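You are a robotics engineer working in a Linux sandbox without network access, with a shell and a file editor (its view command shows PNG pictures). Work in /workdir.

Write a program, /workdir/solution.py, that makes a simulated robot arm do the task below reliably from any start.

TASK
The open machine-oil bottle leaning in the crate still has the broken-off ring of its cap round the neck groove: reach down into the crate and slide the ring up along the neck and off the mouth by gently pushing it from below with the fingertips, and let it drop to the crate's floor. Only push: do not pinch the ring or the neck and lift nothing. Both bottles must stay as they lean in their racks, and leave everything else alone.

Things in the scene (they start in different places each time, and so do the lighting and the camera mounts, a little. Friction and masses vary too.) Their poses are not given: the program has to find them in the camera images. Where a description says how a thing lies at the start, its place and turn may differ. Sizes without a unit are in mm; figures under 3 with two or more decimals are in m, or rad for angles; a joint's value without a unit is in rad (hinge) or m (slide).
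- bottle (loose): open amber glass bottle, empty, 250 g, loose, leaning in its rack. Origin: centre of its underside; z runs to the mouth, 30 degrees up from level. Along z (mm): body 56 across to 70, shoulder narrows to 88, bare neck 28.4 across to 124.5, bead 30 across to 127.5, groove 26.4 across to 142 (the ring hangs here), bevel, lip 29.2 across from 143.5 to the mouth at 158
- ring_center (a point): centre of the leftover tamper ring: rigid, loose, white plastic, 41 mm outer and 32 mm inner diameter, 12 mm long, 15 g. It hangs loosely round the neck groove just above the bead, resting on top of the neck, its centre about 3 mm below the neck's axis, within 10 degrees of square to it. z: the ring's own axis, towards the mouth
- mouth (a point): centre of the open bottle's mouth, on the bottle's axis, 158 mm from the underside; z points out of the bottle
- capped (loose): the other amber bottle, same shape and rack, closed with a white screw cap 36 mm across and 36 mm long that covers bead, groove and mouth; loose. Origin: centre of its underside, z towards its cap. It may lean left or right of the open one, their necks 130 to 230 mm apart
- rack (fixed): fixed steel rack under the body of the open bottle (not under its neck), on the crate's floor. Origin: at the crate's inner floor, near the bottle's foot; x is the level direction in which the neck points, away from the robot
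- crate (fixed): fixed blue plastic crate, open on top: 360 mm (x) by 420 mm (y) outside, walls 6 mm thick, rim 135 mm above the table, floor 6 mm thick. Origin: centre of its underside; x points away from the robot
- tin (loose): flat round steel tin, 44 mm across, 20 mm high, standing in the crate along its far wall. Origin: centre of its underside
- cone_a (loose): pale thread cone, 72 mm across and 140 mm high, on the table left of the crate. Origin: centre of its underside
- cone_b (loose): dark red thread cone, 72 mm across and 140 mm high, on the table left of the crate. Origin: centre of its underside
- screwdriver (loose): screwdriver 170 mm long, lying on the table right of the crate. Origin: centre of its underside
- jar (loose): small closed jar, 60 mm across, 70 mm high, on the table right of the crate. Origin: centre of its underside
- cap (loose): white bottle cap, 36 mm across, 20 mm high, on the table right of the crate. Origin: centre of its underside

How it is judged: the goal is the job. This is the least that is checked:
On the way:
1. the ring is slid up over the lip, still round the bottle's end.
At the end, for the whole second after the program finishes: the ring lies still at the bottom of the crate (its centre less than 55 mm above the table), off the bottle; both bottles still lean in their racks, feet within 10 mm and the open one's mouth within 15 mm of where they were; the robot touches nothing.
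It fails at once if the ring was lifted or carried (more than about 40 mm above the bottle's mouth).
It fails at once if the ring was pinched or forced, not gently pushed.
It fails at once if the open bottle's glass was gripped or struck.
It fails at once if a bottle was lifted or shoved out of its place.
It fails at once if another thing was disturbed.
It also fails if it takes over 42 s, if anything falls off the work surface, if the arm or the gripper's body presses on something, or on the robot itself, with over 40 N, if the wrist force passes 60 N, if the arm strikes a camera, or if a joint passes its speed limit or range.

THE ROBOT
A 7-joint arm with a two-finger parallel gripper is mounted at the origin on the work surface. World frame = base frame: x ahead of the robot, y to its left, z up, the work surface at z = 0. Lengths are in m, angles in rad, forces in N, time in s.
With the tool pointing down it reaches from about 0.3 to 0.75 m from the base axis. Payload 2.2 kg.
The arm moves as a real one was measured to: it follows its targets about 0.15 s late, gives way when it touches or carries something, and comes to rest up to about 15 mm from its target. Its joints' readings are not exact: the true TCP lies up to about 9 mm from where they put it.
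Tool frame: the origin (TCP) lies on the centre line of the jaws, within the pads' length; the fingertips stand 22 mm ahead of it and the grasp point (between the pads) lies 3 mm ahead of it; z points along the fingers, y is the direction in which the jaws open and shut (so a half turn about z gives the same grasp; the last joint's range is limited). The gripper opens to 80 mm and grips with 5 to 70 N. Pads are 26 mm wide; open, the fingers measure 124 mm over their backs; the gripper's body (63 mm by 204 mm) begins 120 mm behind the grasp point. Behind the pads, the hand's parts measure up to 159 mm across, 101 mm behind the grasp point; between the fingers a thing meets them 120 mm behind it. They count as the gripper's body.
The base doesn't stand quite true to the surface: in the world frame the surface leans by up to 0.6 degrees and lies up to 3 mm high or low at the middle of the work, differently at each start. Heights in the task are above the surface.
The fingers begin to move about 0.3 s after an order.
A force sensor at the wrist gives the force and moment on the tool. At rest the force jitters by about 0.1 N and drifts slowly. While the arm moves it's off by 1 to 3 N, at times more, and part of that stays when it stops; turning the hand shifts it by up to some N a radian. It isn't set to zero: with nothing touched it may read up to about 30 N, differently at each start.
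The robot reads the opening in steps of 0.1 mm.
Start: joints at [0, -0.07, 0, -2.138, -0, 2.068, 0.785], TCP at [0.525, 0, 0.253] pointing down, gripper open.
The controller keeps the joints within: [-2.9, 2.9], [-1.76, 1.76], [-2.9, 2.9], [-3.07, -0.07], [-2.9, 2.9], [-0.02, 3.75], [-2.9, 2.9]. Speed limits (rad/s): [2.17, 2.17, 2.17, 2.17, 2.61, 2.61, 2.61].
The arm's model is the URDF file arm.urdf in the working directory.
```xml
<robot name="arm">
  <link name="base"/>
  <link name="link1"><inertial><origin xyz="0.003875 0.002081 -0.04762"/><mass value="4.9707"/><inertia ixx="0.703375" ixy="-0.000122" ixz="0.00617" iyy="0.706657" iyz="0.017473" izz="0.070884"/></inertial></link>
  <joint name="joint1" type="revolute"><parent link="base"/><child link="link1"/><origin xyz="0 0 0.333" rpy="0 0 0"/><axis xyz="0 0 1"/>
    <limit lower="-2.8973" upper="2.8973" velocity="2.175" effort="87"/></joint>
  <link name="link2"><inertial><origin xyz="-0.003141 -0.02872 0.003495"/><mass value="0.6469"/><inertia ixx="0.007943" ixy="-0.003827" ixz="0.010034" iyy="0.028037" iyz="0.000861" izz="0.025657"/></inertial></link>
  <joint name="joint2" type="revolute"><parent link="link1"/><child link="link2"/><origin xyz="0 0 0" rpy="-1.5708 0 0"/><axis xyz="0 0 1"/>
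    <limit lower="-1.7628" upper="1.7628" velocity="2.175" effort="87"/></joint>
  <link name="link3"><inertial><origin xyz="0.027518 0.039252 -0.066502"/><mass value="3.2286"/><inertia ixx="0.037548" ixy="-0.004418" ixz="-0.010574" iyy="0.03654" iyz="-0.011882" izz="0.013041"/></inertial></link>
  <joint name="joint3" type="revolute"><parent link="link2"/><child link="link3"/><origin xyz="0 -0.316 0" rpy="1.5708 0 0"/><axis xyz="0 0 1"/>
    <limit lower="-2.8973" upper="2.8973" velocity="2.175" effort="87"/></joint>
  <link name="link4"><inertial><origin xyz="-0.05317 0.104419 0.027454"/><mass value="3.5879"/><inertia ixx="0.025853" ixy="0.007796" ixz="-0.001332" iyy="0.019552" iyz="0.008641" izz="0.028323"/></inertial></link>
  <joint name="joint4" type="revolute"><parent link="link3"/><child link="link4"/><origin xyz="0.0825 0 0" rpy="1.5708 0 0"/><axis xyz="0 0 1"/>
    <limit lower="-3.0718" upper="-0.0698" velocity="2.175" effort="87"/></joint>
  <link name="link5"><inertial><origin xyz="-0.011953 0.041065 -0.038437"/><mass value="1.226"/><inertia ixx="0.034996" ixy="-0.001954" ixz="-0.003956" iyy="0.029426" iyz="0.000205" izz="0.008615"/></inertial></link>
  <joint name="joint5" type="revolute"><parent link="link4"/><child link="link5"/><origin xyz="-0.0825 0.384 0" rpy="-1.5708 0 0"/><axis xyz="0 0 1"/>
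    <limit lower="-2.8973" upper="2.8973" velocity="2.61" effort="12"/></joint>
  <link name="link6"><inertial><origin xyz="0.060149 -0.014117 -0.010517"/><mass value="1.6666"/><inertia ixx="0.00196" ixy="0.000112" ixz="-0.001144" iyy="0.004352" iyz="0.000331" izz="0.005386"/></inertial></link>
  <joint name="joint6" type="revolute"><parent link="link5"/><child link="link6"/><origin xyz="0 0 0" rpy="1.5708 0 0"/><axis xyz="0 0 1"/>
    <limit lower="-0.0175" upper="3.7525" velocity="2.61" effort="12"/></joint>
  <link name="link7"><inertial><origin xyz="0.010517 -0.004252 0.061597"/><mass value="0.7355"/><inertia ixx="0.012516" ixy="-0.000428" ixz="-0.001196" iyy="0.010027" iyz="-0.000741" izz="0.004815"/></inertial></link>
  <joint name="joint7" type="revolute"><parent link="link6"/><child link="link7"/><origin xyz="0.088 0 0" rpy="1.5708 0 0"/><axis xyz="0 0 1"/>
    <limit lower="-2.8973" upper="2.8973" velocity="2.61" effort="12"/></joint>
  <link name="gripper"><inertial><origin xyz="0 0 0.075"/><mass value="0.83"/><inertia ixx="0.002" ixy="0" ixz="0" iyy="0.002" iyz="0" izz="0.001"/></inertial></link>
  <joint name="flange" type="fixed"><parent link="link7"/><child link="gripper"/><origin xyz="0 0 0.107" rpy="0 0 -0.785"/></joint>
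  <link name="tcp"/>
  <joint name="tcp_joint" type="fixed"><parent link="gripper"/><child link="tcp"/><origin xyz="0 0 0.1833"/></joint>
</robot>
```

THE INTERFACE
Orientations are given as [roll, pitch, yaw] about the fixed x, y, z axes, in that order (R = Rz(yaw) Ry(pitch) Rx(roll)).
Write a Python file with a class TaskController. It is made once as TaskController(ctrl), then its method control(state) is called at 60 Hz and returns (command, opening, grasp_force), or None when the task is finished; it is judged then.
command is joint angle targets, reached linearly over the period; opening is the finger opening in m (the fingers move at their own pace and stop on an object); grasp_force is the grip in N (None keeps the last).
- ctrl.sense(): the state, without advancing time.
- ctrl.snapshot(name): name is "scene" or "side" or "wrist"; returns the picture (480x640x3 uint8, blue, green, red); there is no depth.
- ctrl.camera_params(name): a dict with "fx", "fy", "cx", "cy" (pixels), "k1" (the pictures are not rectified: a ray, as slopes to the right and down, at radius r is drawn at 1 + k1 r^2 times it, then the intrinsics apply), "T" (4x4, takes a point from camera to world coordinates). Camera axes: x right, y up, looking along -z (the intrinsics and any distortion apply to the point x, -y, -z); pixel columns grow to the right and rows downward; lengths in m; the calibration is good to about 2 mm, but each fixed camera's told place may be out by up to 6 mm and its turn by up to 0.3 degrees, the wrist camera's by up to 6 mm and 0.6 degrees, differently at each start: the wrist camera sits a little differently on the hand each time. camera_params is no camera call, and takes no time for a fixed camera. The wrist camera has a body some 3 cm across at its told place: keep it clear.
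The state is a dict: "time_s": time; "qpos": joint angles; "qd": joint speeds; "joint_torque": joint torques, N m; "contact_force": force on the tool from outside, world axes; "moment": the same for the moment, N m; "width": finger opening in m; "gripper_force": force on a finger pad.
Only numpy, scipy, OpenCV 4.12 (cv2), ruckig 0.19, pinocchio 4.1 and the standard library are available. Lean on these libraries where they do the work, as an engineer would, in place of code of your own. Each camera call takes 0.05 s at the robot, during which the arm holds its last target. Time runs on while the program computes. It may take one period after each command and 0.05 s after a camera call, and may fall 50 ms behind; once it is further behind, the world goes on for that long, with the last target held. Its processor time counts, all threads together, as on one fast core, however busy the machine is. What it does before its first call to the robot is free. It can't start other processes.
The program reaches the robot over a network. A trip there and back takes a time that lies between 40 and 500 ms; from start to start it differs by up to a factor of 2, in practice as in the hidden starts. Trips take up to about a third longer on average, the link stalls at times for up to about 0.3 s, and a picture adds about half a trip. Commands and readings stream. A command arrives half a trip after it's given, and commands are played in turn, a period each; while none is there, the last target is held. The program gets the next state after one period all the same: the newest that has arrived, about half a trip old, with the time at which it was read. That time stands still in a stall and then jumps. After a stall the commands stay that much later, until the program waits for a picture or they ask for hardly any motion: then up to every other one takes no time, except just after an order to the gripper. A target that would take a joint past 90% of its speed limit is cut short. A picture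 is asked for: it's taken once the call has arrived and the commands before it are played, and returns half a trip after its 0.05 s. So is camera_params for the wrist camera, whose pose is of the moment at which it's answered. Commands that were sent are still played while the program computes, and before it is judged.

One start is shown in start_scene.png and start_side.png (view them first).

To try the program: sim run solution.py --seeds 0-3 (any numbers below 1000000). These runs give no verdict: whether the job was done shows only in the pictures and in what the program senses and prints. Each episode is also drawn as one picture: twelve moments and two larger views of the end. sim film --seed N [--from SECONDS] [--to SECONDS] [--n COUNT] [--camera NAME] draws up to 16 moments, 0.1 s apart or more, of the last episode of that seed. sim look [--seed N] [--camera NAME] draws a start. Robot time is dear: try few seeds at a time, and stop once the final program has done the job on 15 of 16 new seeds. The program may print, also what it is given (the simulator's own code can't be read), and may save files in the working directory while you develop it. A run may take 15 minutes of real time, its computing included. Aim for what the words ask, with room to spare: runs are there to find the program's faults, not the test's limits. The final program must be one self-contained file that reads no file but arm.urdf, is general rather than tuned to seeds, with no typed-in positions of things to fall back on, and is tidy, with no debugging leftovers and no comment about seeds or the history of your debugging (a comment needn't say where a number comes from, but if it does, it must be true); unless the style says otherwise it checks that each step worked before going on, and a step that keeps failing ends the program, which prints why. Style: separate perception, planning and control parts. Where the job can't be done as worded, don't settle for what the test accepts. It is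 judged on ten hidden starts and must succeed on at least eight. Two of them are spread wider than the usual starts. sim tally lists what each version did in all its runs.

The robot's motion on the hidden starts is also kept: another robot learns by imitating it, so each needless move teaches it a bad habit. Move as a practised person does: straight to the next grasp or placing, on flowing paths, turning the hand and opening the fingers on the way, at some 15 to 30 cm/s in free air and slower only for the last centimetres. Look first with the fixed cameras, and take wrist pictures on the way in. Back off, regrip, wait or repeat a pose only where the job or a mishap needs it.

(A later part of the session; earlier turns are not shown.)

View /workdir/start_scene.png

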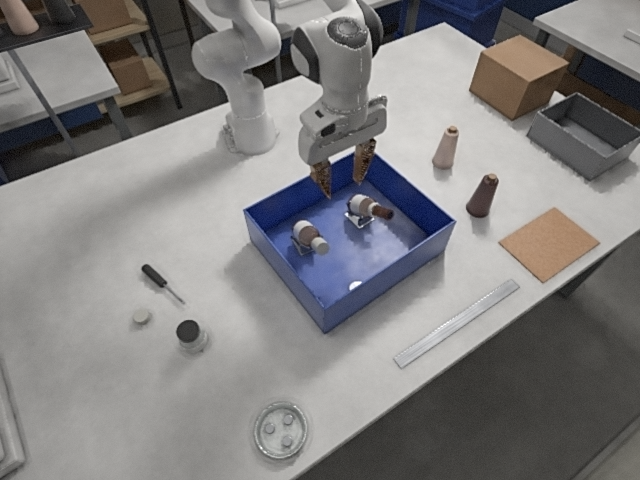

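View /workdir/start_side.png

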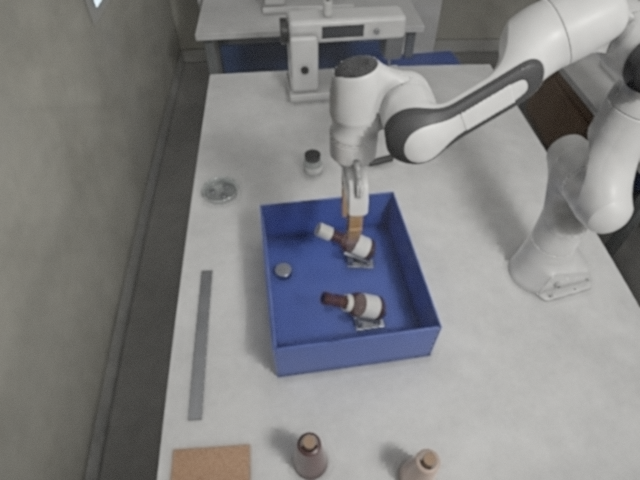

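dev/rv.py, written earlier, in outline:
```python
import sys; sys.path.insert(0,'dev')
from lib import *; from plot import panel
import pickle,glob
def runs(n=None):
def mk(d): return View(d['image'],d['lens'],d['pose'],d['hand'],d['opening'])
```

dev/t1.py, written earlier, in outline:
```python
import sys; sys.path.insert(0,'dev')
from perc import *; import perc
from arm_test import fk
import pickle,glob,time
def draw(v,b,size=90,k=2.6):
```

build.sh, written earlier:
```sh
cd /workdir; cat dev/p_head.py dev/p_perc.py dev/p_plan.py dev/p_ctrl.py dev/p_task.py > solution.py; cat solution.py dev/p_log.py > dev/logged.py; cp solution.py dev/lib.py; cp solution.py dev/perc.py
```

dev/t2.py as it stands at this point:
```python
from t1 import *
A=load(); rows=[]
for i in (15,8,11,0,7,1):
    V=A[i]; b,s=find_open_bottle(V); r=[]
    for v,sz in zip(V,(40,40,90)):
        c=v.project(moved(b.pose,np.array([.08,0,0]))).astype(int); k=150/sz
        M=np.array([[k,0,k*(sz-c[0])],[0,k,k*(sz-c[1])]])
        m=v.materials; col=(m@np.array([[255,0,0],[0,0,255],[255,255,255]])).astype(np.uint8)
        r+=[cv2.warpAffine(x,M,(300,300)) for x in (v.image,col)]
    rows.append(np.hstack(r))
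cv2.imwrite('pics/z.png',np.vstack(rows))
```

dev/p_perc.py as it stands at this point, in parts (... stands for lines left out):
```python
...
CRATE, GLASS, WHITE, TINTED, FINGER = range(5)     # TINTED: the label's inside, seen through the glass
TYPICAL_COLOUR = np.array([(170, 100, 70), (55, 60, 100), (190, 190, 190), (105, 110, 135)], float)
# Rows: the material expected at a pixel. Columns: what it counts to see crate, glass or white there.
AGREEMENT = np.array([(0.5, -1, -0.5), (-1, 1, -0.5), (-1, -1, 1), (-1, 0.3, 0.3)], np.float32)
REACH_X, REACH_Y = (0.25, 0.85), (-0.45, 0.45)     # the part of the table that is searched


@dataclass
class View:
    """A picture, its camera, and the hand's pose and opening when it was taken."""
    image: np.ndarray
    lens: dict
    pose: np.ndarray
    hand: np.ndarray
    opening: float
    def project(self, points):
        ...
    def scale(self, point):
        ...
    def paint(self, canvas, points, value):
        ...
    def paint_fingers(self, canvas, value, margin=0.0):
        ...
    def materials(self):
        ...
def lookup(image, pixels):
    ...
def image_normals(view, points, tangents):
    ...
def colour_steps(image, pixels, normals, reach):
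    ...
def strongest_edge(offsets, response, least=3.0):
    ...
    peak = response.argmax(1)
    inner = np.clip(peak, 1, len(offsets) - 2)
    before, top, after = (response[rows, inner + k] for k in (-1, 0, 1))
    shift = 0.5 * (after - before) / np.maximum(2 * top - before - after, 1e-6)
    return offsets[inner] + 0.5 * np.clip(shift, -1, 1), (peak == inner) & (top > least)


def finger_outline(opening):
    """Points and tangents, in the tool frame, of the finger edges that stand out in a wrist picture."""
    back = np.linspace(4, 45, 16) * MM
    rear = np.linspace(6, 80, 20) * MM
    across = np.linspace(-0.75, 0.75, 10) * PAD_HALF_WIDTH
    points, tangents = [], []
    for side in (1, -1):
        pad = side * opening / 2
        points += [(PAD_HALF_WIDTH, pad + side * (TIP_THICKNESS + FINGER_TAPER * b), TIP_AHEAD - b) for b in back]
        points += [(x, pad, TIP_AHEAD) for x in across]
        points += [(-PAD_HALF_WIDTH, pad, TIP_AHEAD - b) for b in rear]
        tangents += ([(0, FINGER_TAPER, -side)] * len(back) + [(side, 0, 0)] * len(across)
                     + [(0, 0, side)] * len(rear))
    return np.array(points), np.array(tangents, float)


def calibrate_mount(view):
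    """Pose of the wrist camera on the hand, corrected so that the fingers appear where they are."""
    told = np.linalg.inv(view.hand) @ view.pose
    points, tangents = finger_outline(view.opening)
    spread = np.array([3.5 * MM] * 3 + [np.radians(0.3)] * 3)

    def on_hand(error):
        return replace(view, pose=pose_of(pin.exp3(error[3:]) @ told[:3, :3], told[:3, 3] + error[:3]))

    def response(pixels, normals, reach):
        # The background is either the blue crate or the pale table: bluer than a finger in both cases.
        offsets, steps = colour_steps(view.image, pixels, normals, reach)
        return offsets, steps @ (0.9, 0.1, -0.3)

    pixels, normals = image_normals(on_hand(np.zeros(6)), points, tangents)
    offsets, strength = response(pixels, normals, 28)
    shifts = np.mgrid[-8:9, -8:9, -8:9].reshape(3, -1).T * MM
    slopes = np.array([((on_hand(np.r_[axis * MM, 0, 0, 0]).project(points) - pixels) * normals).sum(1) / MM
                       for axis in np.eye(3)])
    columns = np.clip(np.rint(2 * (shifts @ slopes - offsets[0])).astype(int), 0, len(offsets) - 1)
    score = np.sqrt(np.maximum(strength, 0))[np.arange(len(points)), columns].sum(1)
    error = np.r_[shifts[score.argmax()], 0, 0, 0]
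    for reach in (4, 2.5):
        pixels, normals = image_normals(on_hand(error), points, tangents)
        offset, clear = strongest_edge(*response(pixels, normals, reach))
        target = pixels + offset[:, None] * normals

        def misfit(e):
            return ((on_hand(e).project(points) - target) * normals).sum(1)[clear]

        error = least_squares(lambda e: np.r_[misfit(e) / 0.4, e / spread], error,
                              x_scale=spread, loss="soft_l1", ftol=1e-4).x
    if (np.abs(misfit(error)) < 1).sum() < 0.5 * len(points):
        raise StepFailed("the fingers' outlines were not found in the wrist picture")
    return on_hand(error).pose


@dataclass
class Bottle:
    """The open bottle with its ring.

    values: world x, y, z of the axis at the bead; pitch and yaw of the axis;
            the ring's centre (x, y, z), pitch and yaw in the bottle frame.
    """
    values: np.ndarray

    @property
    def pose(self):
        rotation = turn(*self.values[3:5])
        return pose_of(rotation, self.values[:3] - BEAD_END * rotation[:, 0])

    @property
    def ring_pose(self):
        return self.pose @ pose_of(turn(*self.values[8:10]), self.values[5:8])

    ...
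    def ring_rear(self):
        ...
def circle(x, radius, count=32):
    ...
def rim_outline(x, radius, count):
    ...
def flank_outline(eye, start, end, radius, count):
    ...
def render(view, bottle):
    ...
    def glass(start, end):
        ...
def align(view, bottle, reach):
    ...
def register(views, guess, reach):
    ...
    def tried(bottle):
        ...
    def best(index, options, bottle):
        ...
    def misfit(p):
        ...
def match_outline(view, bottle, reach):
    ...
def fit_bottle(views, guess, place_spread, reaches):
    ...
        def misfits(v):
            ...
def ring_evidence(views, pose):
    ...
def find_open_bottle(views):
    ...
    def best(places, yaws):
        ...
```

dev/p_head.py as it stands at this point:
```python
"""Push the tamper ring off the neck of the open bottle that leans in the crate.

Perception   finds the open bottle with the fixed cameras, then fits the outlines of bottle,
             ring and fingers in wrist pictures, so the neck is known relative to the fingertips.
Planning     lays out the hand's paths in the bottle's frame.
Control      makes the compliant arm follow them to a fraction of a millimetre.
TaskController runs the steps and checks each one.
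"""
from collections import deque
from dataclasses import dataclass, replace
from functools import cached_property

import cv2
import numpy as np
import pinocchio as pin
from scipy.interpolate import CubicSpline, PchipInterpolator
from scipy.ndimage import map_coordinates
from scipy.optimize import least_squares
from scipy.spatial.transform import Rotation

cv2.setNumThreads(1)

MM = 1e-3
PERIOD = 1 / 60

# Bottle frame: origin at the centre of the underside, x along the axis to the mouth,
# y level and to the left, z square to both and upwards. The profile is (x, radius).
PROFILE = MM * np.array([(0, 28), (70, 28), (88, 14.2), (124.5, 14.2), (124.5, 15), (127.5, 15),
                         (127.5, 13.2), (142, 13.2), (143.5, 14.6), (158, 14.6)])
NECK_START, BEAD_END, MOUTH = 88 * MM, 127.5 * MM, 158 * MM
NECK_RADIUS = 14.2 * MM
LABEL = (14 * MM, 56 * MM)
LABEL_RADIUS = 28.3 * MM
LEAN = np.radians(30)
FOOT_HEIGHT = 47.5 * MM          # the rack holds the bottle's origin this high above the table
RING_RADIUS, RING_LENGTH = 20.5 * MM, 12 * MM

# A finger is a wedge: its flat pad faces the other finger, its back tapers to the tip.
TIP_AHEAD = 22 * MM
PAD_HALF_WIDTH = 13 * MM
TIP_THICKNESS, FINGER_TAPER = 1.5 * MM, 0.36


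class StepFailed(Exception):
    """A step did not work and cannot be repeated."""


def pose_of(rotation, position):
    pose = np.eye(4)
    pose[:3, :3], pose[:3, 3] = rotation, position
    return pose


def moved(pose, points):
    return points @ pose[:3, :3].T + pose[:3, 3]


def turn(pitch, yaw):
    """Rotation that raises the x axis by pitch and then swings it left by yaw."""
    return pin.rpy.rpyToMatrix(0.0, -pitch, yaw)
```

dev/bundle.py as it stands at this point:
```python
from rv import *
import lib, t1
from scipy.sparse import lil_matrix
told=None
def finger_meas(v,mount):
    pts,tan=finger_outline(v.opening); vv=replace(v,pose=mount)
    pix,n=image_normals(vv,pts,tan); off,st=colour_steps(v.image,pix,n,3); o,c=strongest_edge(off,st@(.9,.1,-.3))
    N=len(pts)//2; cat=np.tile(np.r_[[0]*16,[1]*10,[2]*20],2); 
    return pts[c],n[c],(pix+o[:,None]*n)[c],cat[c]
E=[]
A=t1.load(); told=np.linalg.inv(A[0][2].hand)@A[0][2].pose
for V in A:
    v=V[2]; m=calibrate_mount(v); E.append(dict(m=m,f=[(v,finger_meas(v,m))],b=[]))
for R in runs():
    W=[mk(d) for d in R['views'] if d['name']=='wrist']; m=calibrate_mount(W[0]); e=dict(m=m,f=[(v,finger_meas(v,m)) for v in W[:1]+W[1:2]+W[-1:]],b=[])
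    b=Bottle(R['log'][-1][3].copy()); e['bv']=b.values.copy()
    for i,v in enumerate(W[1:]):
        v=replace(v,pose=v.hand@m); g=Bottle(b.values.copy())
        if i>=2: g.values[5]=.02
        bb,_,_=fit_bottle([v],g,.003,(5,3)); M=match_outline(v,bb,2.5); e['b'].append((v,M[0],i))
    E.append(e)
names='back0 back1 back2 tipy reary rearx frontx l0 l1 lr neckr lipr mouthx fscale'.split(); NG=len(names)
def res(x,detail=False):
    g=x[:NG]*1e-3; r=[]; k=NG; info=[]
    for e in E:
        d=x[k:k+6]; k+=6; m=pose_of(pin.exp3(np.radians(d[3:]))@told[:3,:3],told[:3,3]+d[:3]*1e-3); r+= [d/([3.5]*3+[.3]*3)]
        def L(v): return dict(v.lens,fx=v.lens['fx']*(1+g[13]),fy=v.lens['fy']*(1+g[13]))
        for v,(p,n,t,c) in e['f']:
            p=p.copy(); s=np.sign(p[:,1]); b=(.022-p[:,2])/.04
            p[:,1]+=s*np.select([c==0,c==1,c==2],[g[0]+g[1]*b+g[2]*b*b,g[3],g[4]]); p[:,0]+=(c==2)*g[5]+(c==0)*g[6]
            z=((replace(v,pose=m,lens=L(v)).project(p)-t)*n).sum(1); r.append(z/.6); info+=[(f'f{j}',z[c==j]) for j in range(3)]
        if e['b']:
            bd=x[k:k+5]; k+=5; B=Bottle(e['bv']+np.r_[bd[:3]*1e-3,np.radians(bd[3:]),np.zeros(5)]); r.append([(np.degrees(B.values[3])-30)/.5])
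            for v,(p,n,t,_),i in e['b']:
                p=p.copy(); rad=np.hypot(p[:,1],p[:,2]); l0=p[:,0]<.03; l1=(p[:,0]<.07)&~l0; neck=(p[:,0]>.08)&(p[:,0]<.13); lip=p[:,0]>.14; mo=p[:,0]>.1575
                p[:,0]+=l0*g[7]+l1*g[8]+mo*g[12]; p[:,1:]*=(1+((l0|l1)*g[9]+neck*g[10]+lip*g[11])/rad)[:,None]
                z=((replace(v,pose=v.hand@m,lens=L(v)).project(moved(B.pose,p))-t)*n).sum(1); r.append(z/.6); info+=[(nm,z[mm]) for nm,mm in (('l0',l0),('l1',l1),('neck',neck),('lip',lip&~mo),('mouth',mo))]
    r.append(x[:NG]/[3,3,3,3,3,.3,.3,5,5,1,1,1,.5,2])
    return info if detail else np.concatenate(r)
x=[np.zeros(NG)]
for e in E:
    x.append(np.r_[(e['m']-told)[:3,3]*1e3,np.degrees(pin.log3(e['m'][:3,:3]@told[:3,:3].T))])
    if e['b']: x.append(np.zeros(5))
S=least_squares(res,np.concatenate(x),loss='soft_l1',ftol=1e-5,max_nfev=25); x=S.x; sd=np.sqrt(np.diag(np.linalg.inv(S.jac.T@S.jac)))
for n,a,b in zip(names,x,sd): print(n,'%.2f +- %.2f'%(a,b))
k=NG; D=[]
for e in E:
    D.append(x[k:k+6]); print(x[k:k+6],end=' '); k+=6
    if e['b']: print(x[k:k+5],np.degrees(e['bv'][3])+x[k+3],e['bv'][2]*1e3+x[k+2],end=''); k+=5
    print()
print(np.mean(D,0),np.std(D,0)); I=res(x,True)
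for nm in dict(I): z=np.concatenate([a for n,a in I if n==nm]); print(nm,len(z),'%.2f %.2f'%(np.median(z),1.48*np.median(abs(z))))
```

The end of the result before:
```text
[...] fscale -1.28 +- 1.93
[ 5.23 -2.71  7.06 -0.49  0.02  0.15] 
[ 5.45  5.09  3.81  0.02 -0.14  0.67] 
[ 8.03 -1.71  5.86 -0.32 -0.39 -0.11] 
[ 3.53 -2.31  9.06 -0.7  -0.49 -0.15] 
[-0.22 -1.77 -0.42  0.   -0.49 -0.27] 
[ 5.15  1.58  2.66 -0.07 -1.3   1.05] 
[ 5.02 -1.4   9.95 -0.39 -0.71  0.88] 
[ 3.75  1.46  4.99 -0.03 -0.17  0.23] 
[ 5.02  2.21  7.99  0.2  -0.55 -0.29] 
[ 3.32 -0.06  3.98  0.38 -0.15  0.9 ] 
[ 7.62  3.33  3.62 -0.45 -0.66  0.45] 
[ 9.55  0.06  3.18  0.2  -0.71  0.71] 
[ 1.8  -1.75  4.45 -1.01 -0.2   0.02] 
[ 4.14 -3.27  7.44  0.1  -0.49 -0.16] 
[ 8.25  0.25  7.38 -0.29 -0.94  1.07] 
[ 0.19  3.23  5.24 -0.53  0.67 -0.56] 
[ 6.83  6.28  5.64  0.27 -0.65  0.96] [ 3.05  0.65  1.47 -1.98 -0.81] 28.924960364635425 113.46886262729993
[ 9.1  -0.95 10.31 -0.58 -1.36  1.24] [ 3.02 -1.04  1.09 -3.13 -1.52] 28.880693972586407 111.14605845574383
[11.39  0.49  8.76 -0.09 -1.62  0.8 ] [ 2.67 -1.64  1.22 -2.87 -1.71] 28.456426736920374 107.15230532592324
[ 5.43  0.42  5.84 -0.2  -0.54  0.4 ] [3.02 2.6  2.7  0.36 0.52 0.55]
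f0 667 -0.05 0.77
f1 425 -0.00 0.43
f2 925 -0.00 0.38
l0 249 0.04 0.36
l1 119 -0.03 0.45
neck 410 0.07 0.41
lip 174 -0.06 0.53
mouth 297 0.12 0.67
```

```bash
cd /workdir; cat > dev/t4.py <<'E'
from rv import *
import t1
A=t1.load(); told=np.linalg.inv(A[0][2].hand)@A[0][2].pose
# align all start pictures on the fingertips, and average
acc=[];sh=[]
ref=A[7][2].image
def f(im): im=im.astype(np.float32); return cv2.GaussianBlur(np.clip(im[...,2]-im[...,0],0,30),(0,0),.8)
for V in A:
    im=V[2].image; s=[]
    for x0 in (215,390):
        r=cv2.matchTemplate(f(im)[230:350,x0-25:x0+90],f(ref)[255:325,x0:x0+65],cv2.TM_CCOEFF_NORMED); r=cv2.resize(r,None,fx=8,fy=8,interpolation=cv2.INTER_CUBIC); s.append((np.array(cv2.minMaxLoc(r)[3])+.5)/8-.5-25)
    sh.append(np.ravel(s))
sh=np.array(sh); print(sh); print(sh.mean(0),sh.std(0),(sh[:,2]-sh[:,0]).std())
R=runs()[1]; out=[]
for v in (A[7][2],mk(R['views'][2]),mk(R['views'][3]),mk(R['views'][-1])):
    m=calibrate_mount(mk(R['views'][2])) if v is not A[7][2] else calibrate_mount(v); vv=replace(v,pose=m)
    k=5; big=cv2.resize(v.image[250:340,140:520],None,fx=k,fy=k,interpolation=cv2.INTER_CUBIC)
    for u in vv.project(finger_outline(v.opening)[0]): cv2.circle(big,(int((u[0]-140+.5)*k),int((u[1]-250+.5)*k)),2,(0,255,0),-1)
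    out.append(big)
cv2.imwrite('pics/z.png',np.vstack(out))
E
python3 dev/t4.py
```

View /workdir/pics/z.png

```text
[[  6.81   4.56   0.56   6.44]
 [-16.56  15.44 -11.44  20.44]
 [  7.56   3.81  -1.31   6.56]
 [  4.56  -3.44  -1.44  -0.44]
 [  2.44  -4.19  -3.44 -11.44]
 [ 14.31  -2.69  -1.31  -3.56]
 [  1.56  12.44   4.44   4.56]
 [ -0.31   0.31  -0.31  -0.31]
 [ 10.69   0.31  -1.56   4.44]
 [ -1.81  19.44   3.31   9.56]
 [ -8.56   9.31 -11.06   6.56]
 [ 22.69   4.31   1.44  12.19]
 [ 13.44  -6.94   1.69  -1.19]
 [  9.44   2.44   4.69   3.19]
 [  9.44   2.31  11.44   7.44]
 [  3.56  -6.31   6.56   6.56]]
[4.95 3.2  0.14 4.44] [9.   7.43 5.62 6.91] 7.517557573773546
```

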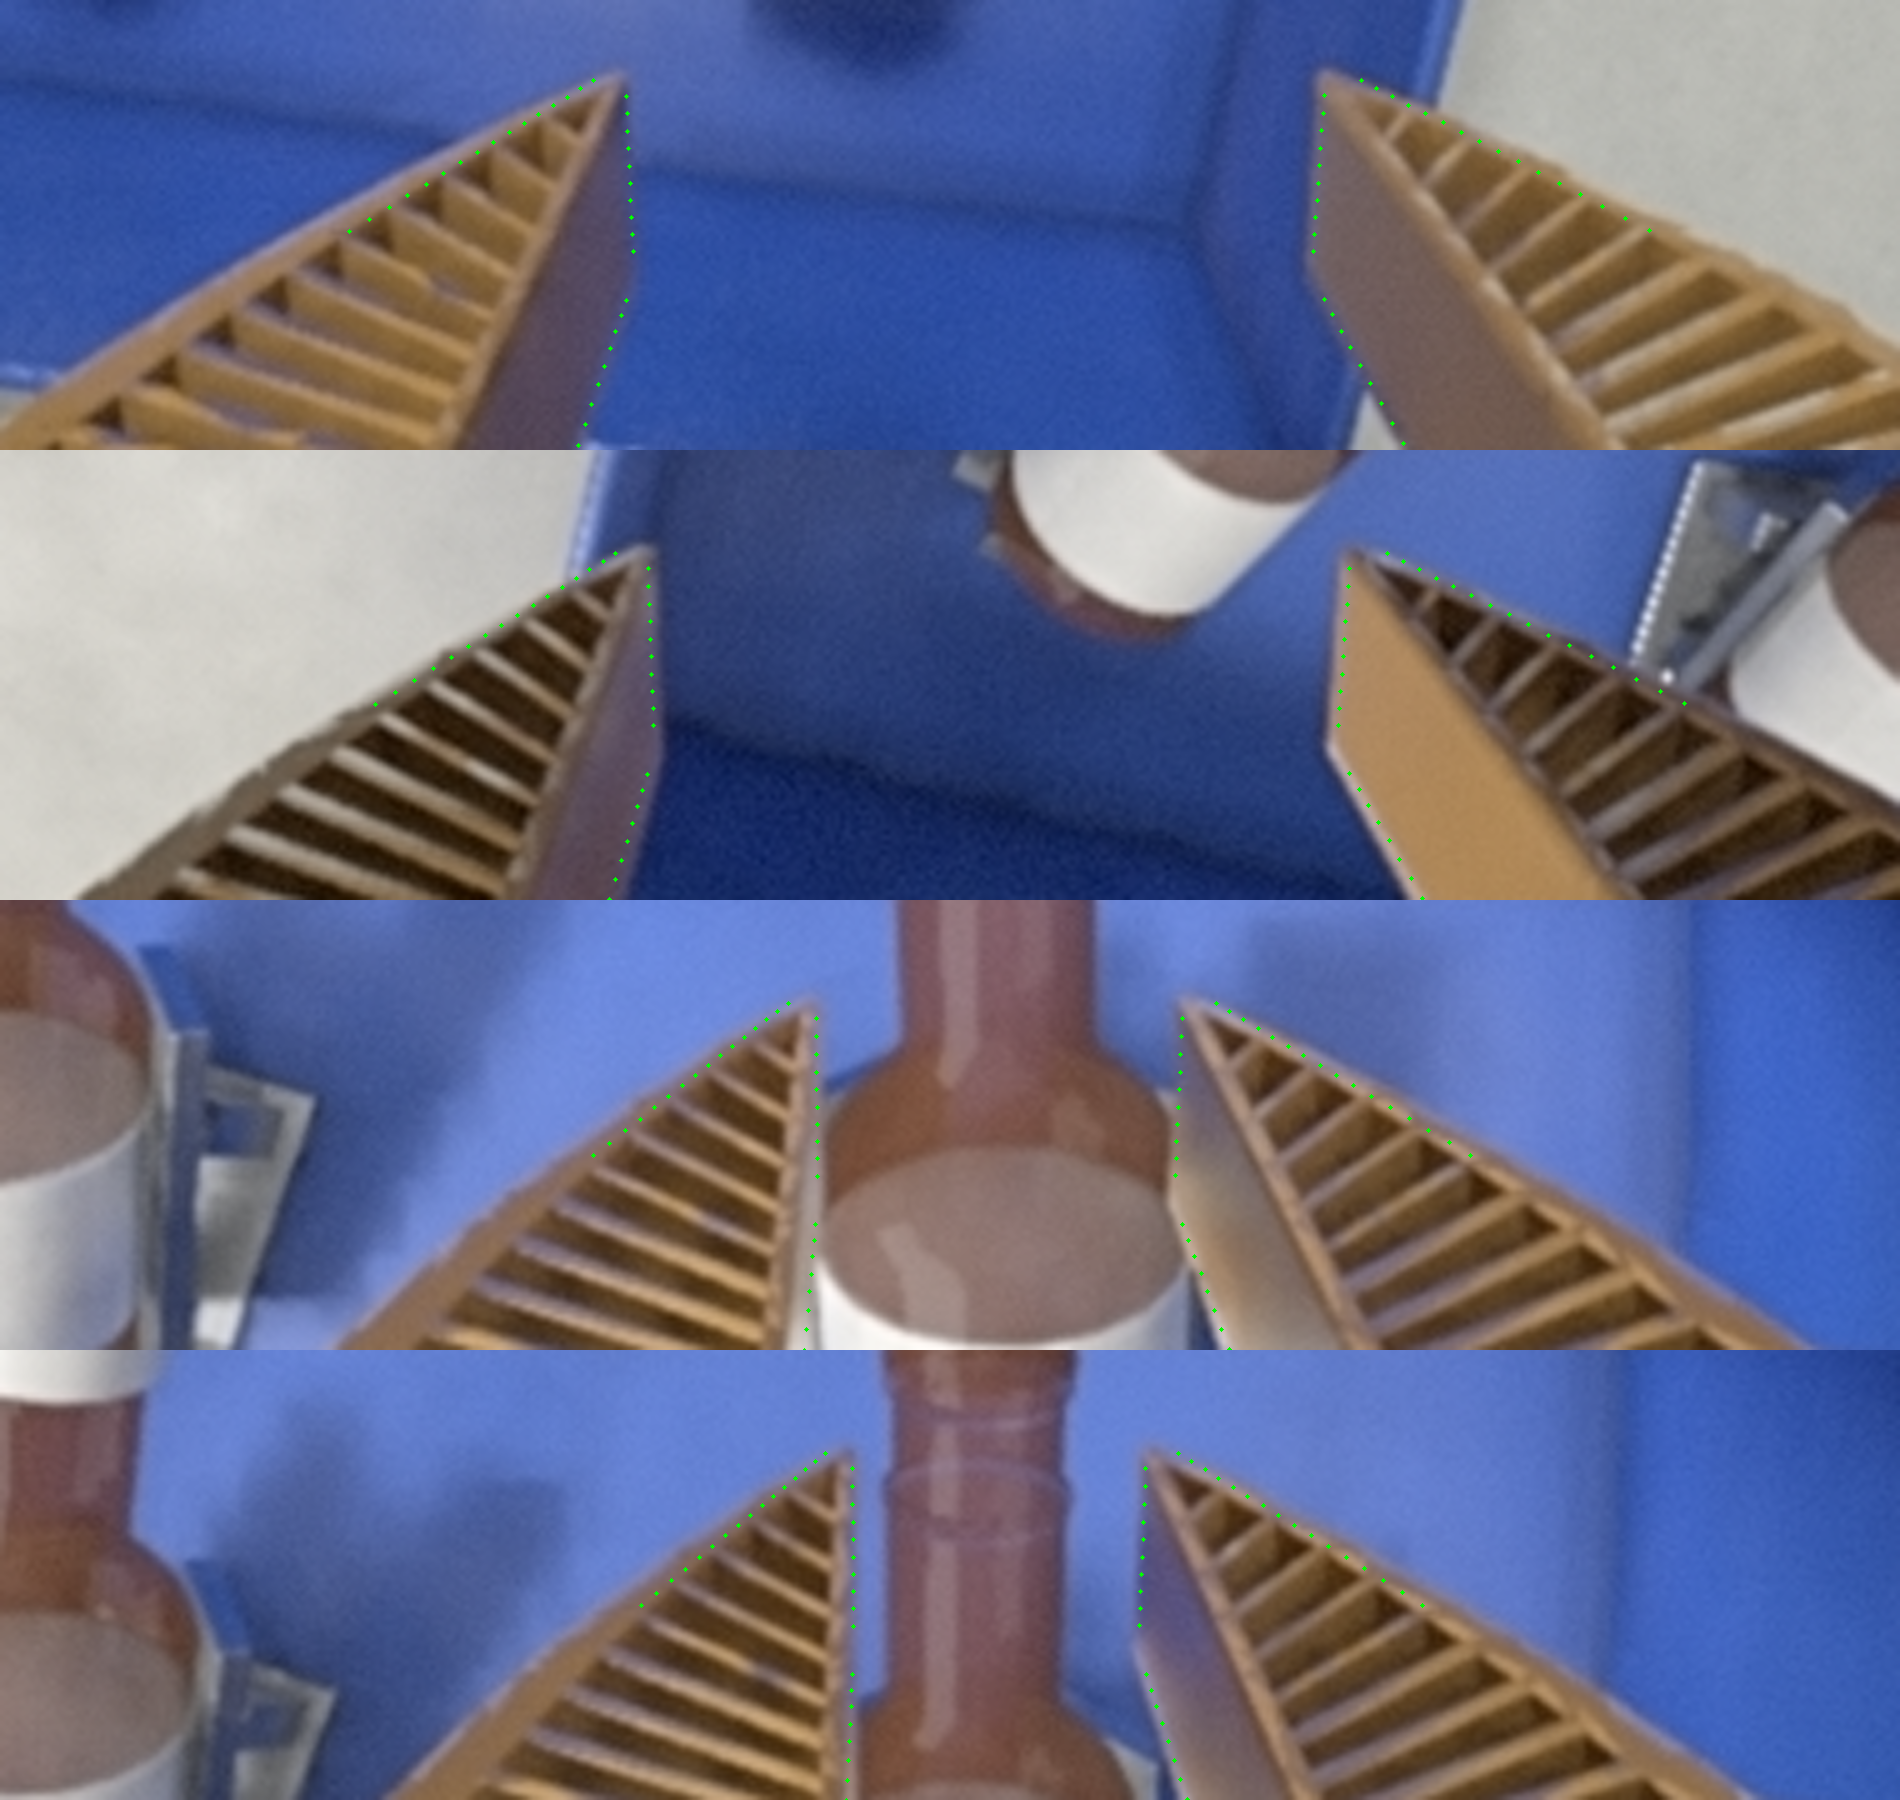

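```bash
cd /workdir; python3 - <<'E'
s=open('dev/p_perc.py').read()
a=s.index('def finger_outline'); b=s.index('@dataclass\nclass Bottle')
s=s[:a]+'''def finger_outline(opening):
    """Points and tangents, in the tool frame, of the fingertips' edges that a wrist picture shows.

    The tangents run so that the image normals point out of the finger.
    """
    back = np.linspace(3, 30, 16) * MM
    across = np.linspace(-0.75, 0.75, 14) * PAD_HALF_WIDTH
    rear = np.linspace(6, 36, 8) * MM
    points, tangents = [], []
    for side in (1, -1):
        pad = side * opening / 2
        points += [(PAD_HALF_WIDTH, pad + side * (TIP_THICKNESS + FINGER_TAPER * b), TIP_AHEAD - b) for b in back]
        points += [(x, pad, TIP_AHEAD) for x in across]
        points += [(-PAD_HALF_WIDTH, pad, TIP_AHEAD - b) for b in rear]
        tangents += ([(0, FINGER_TAPER, -side)] * len(back) + [(side, 0, 0)] * len(across)
                     + [(0, 0, side)] * len(rear))
    return np.array(points), np.array(tangents, float)


def outermost_edge(image, pixels, normals, reach):
    """Like strongest_edge, for the last marked change of colour along each normal."""
    offsets, steps = colour_steps(image, pixels, normals, reach)
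    strength = np.linalg.norm(steps, axis=-1)
    peaks = strength == maximum_filter1d(strength, 3, axis=1)
    peaks &= strength > 0.5 * strength.max(1, keepdims=True)
    last = len(offsets) - 1 - peaks[:, ::-1].argmax(1)
    return strongest_edge(offsets, strength * (np.abs(np.arange(len(offsets)) - last[:, None]) <= 1), least=5)


def calibrate_mount(told, views):
    """Pose of the wrist camera on the hand, shifted so that the fingertips appear where they are."""
    outlines = [finger_outline(view.opening) for view in views]

    def on_hand(view, shift):
        return replace(view, pose=pose_of(told[:3, :3], told[:3, 3] + shift))

    shifts = np.mgrid[-8:9, -8:9, -8:9].reshape(3, -1).T * MM
    score = 0
    for view, (points, tangents) in zip(views, outlines):
        pixels, normals = image_normals(on_hand(view, 0), points, tangents)
        offsets, steps = colour_steps(view.image, pixels, normals, 28)
        bluer = np.sqrt(np.maximum(steps @ (0.9, 0.1, -0.3), 0))     # crate and table are both bluer than a finger
        slopes = np.array([((on_hand(view, axis * MM).project(points) - pixels) * normals).sum(1) / MM
                           for axis in np.eye(3)])
        columns = np.clip(np.rint(2 * (shifts @ slopes - offsets[0])).astype(int), 0, len(offsets) - 1)
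        score = score + bluer[np.arange(len(points)), columns].sum(1)
    shift = shifts[score.argmax()]

    for reach in (4, 3):
        matches = []
        for view, (points, tangents) in zip(views, outlines):
            pixels, normals = image_normals(on_hand(view, shift), points, tangents)
            offset, clear = outermost_edge(view.image, pixels, normals, reach)
            matches.append((view, points[clear], normals[clear], (pixels + offset[:, None] * normals)[clear]))

        def misfit(s):
            return np.concatenate([((on_hand(view, s).project(points) - target) * normals).sum(1)
                                   for view, points, normals, target in matches])

        shift = least_squares(lambda s: np.r_[misfit(s) / 0.4, s / (4 * MM)], shift, x_scale=MM, loss="cauchy").x
    if (np.abs(misfit(shift)) < 1).sum() < 0.4 * sum(len(points) for points, _ in outlines):
        raise StepFailed("the fingertips were not found in the wrist picture")
    return pose_of(told[:3, :3], told[:3, 3] + shift)


'''+s[b:]
open('dev/p_perc.py','w').write(s)
s=open('dev/p_head.py').read()
s=s.replace('import map_coordinates','import map_coordinates, maximum_filter1d').replace('1.5 * MM, 0.36','1.5 * MM, 0.45').replace('(14 * MM, 56 * MM)','(15 * MM, 56.5 * MM)')
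open('dev/p_head.py','w').write(s)
s=open('dev/bundle.py').read()
s=s.replace("off,st=colour_steps(v.image,pix,n,3); o,c=strongest_edge(off,st@(.9,.1,-.3))","o,c=outermost_edge(v.image,pix,n,3)").replace("[1]*10,[2]*20","[1]*14,[2]*8").replace("calibrate_mount(v)","calibrate_mount(told,[v])").replace("calibrate_mount(W[0])","calibrate_mount(told,W[:2])").replace("[.3]*3)","[.2]*3)").replace("r.append(z/.6); info+=[(f'f","r.append(z/1.); info+=[(f'f").replace("[3,3,3,3,3,.3,.3,5","[3,3,.01,3,3,.3,.3,5")
open('dev/bundle.py','w').write(s)
s=open('dev/t4.py').read()
a=s.index('# align'); b=s.index('R=runs()'); s=s[:a]+s[b:]
s=s.replace("calibrate_mount(mk(R['views'][2]))","calibrate_mount(told,[mk(R['views'][2]),mk(R['views'][3])])").replace("calibrate_mount(v)","calibrate_mount(told,[v])")
open('dev/t4.py','w').write(s)
E
sh dev/build.sh; OMP_NUM_THREADS=1 python3 dev/bundle.py; python3 dev/t4.py
```

View /workdir/pics/z.png

```text
back0 3.68 +- 0.70
back1 3.09 +- 0.28
back2 -0.00 +- 0.01
tipy -0.00 +- 0.09
reary -0.04 +- 0.12
rearx 1.86 +- 0.48
frontx 0.03 +- 0.29
l0 2.73 +- 0.59
l1 1.72 +- 0.53
lr -0.30 +- 0.09
neckr -0.27 +- 0.03
lipr -0.13 +- 0.04
mouthx -0.07 +- 0.50
fscale -0.11 +- 1.65
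[ 7.39 -2.06  1.33 -0.14 -0.03  0.06] 
[ 5.53  4.02  1.92 -0.09  0.08  0.16] 
[ 7.37 -1.23 -0.88  0.17  0.03 -0.38] 
[ 3.59 -0.31  2.2  -0.13 -0.12  0.18] 
[-1.2  -2.1  -1.89  0.01  0.01 -0.25] 
[ 2.13  0.05 -1.14 -0.02 -0.09  0.6 ] 
[ 4.57 -0.5   4.79 -0.02 -0.02  0.92] 
[ 2.94  1.6   2.2  -0.    0.01  0.05] 
[ 5.06  2.02  1.17  0.07 -0.01  0.07] 
[ 2.91 -2.19  2.37  0.07 -0.    0.09] 
[ 7.39  3.93 -3.13 -0.12  0.02  0.25] 
[ 5.57  0.03  7.75 -0.09 -0.03  0.18] 
[ 1.54  0.57  3.64 -0.06 -0.    0.11] 
[ 2.34 -3.08  3.01  0.05  0.03  0.04] 
[ 5.42 -1.44  1.21 -0.11  0.02  0.27] 
[ 2.    4.93  4.32 -0.2   0.04  0.13] 
[ 8.32  7.88  2.97  0.71 -0.75  1.  ] [ 2.59  1.16  5.2  -1.74 -0.85] 29.160520523350115 117.20313561102574
[12.7  -0.11  3.75 -0.18 -1.62  1.27] [ 2.15 -0.54  9.04 -3.12 -1.55] 28.897155612207726 119.09776121791559
[13.63  1.48  1.87  0.3  -1.8   0.93] [ 0.72 -1.31  8.93 -2.78 -1.82] 28.54681489224016 114.86142140646287
[ 5.22  0.71  1.97  0.01 -0.22  0.3 ] [3.61 2.76 2.47 0.2  0.54 0.43]
f0 737 -0.02 0.80
f1 650 -0.00 0.33
f2 374 -0.03 0.50
l0 257 0.07 0.38
l1 116 -0.01 0.48
neck 411 0.08 0.36
lip 168 -0.04 0.41
mouth 298 0.11 0.58
```

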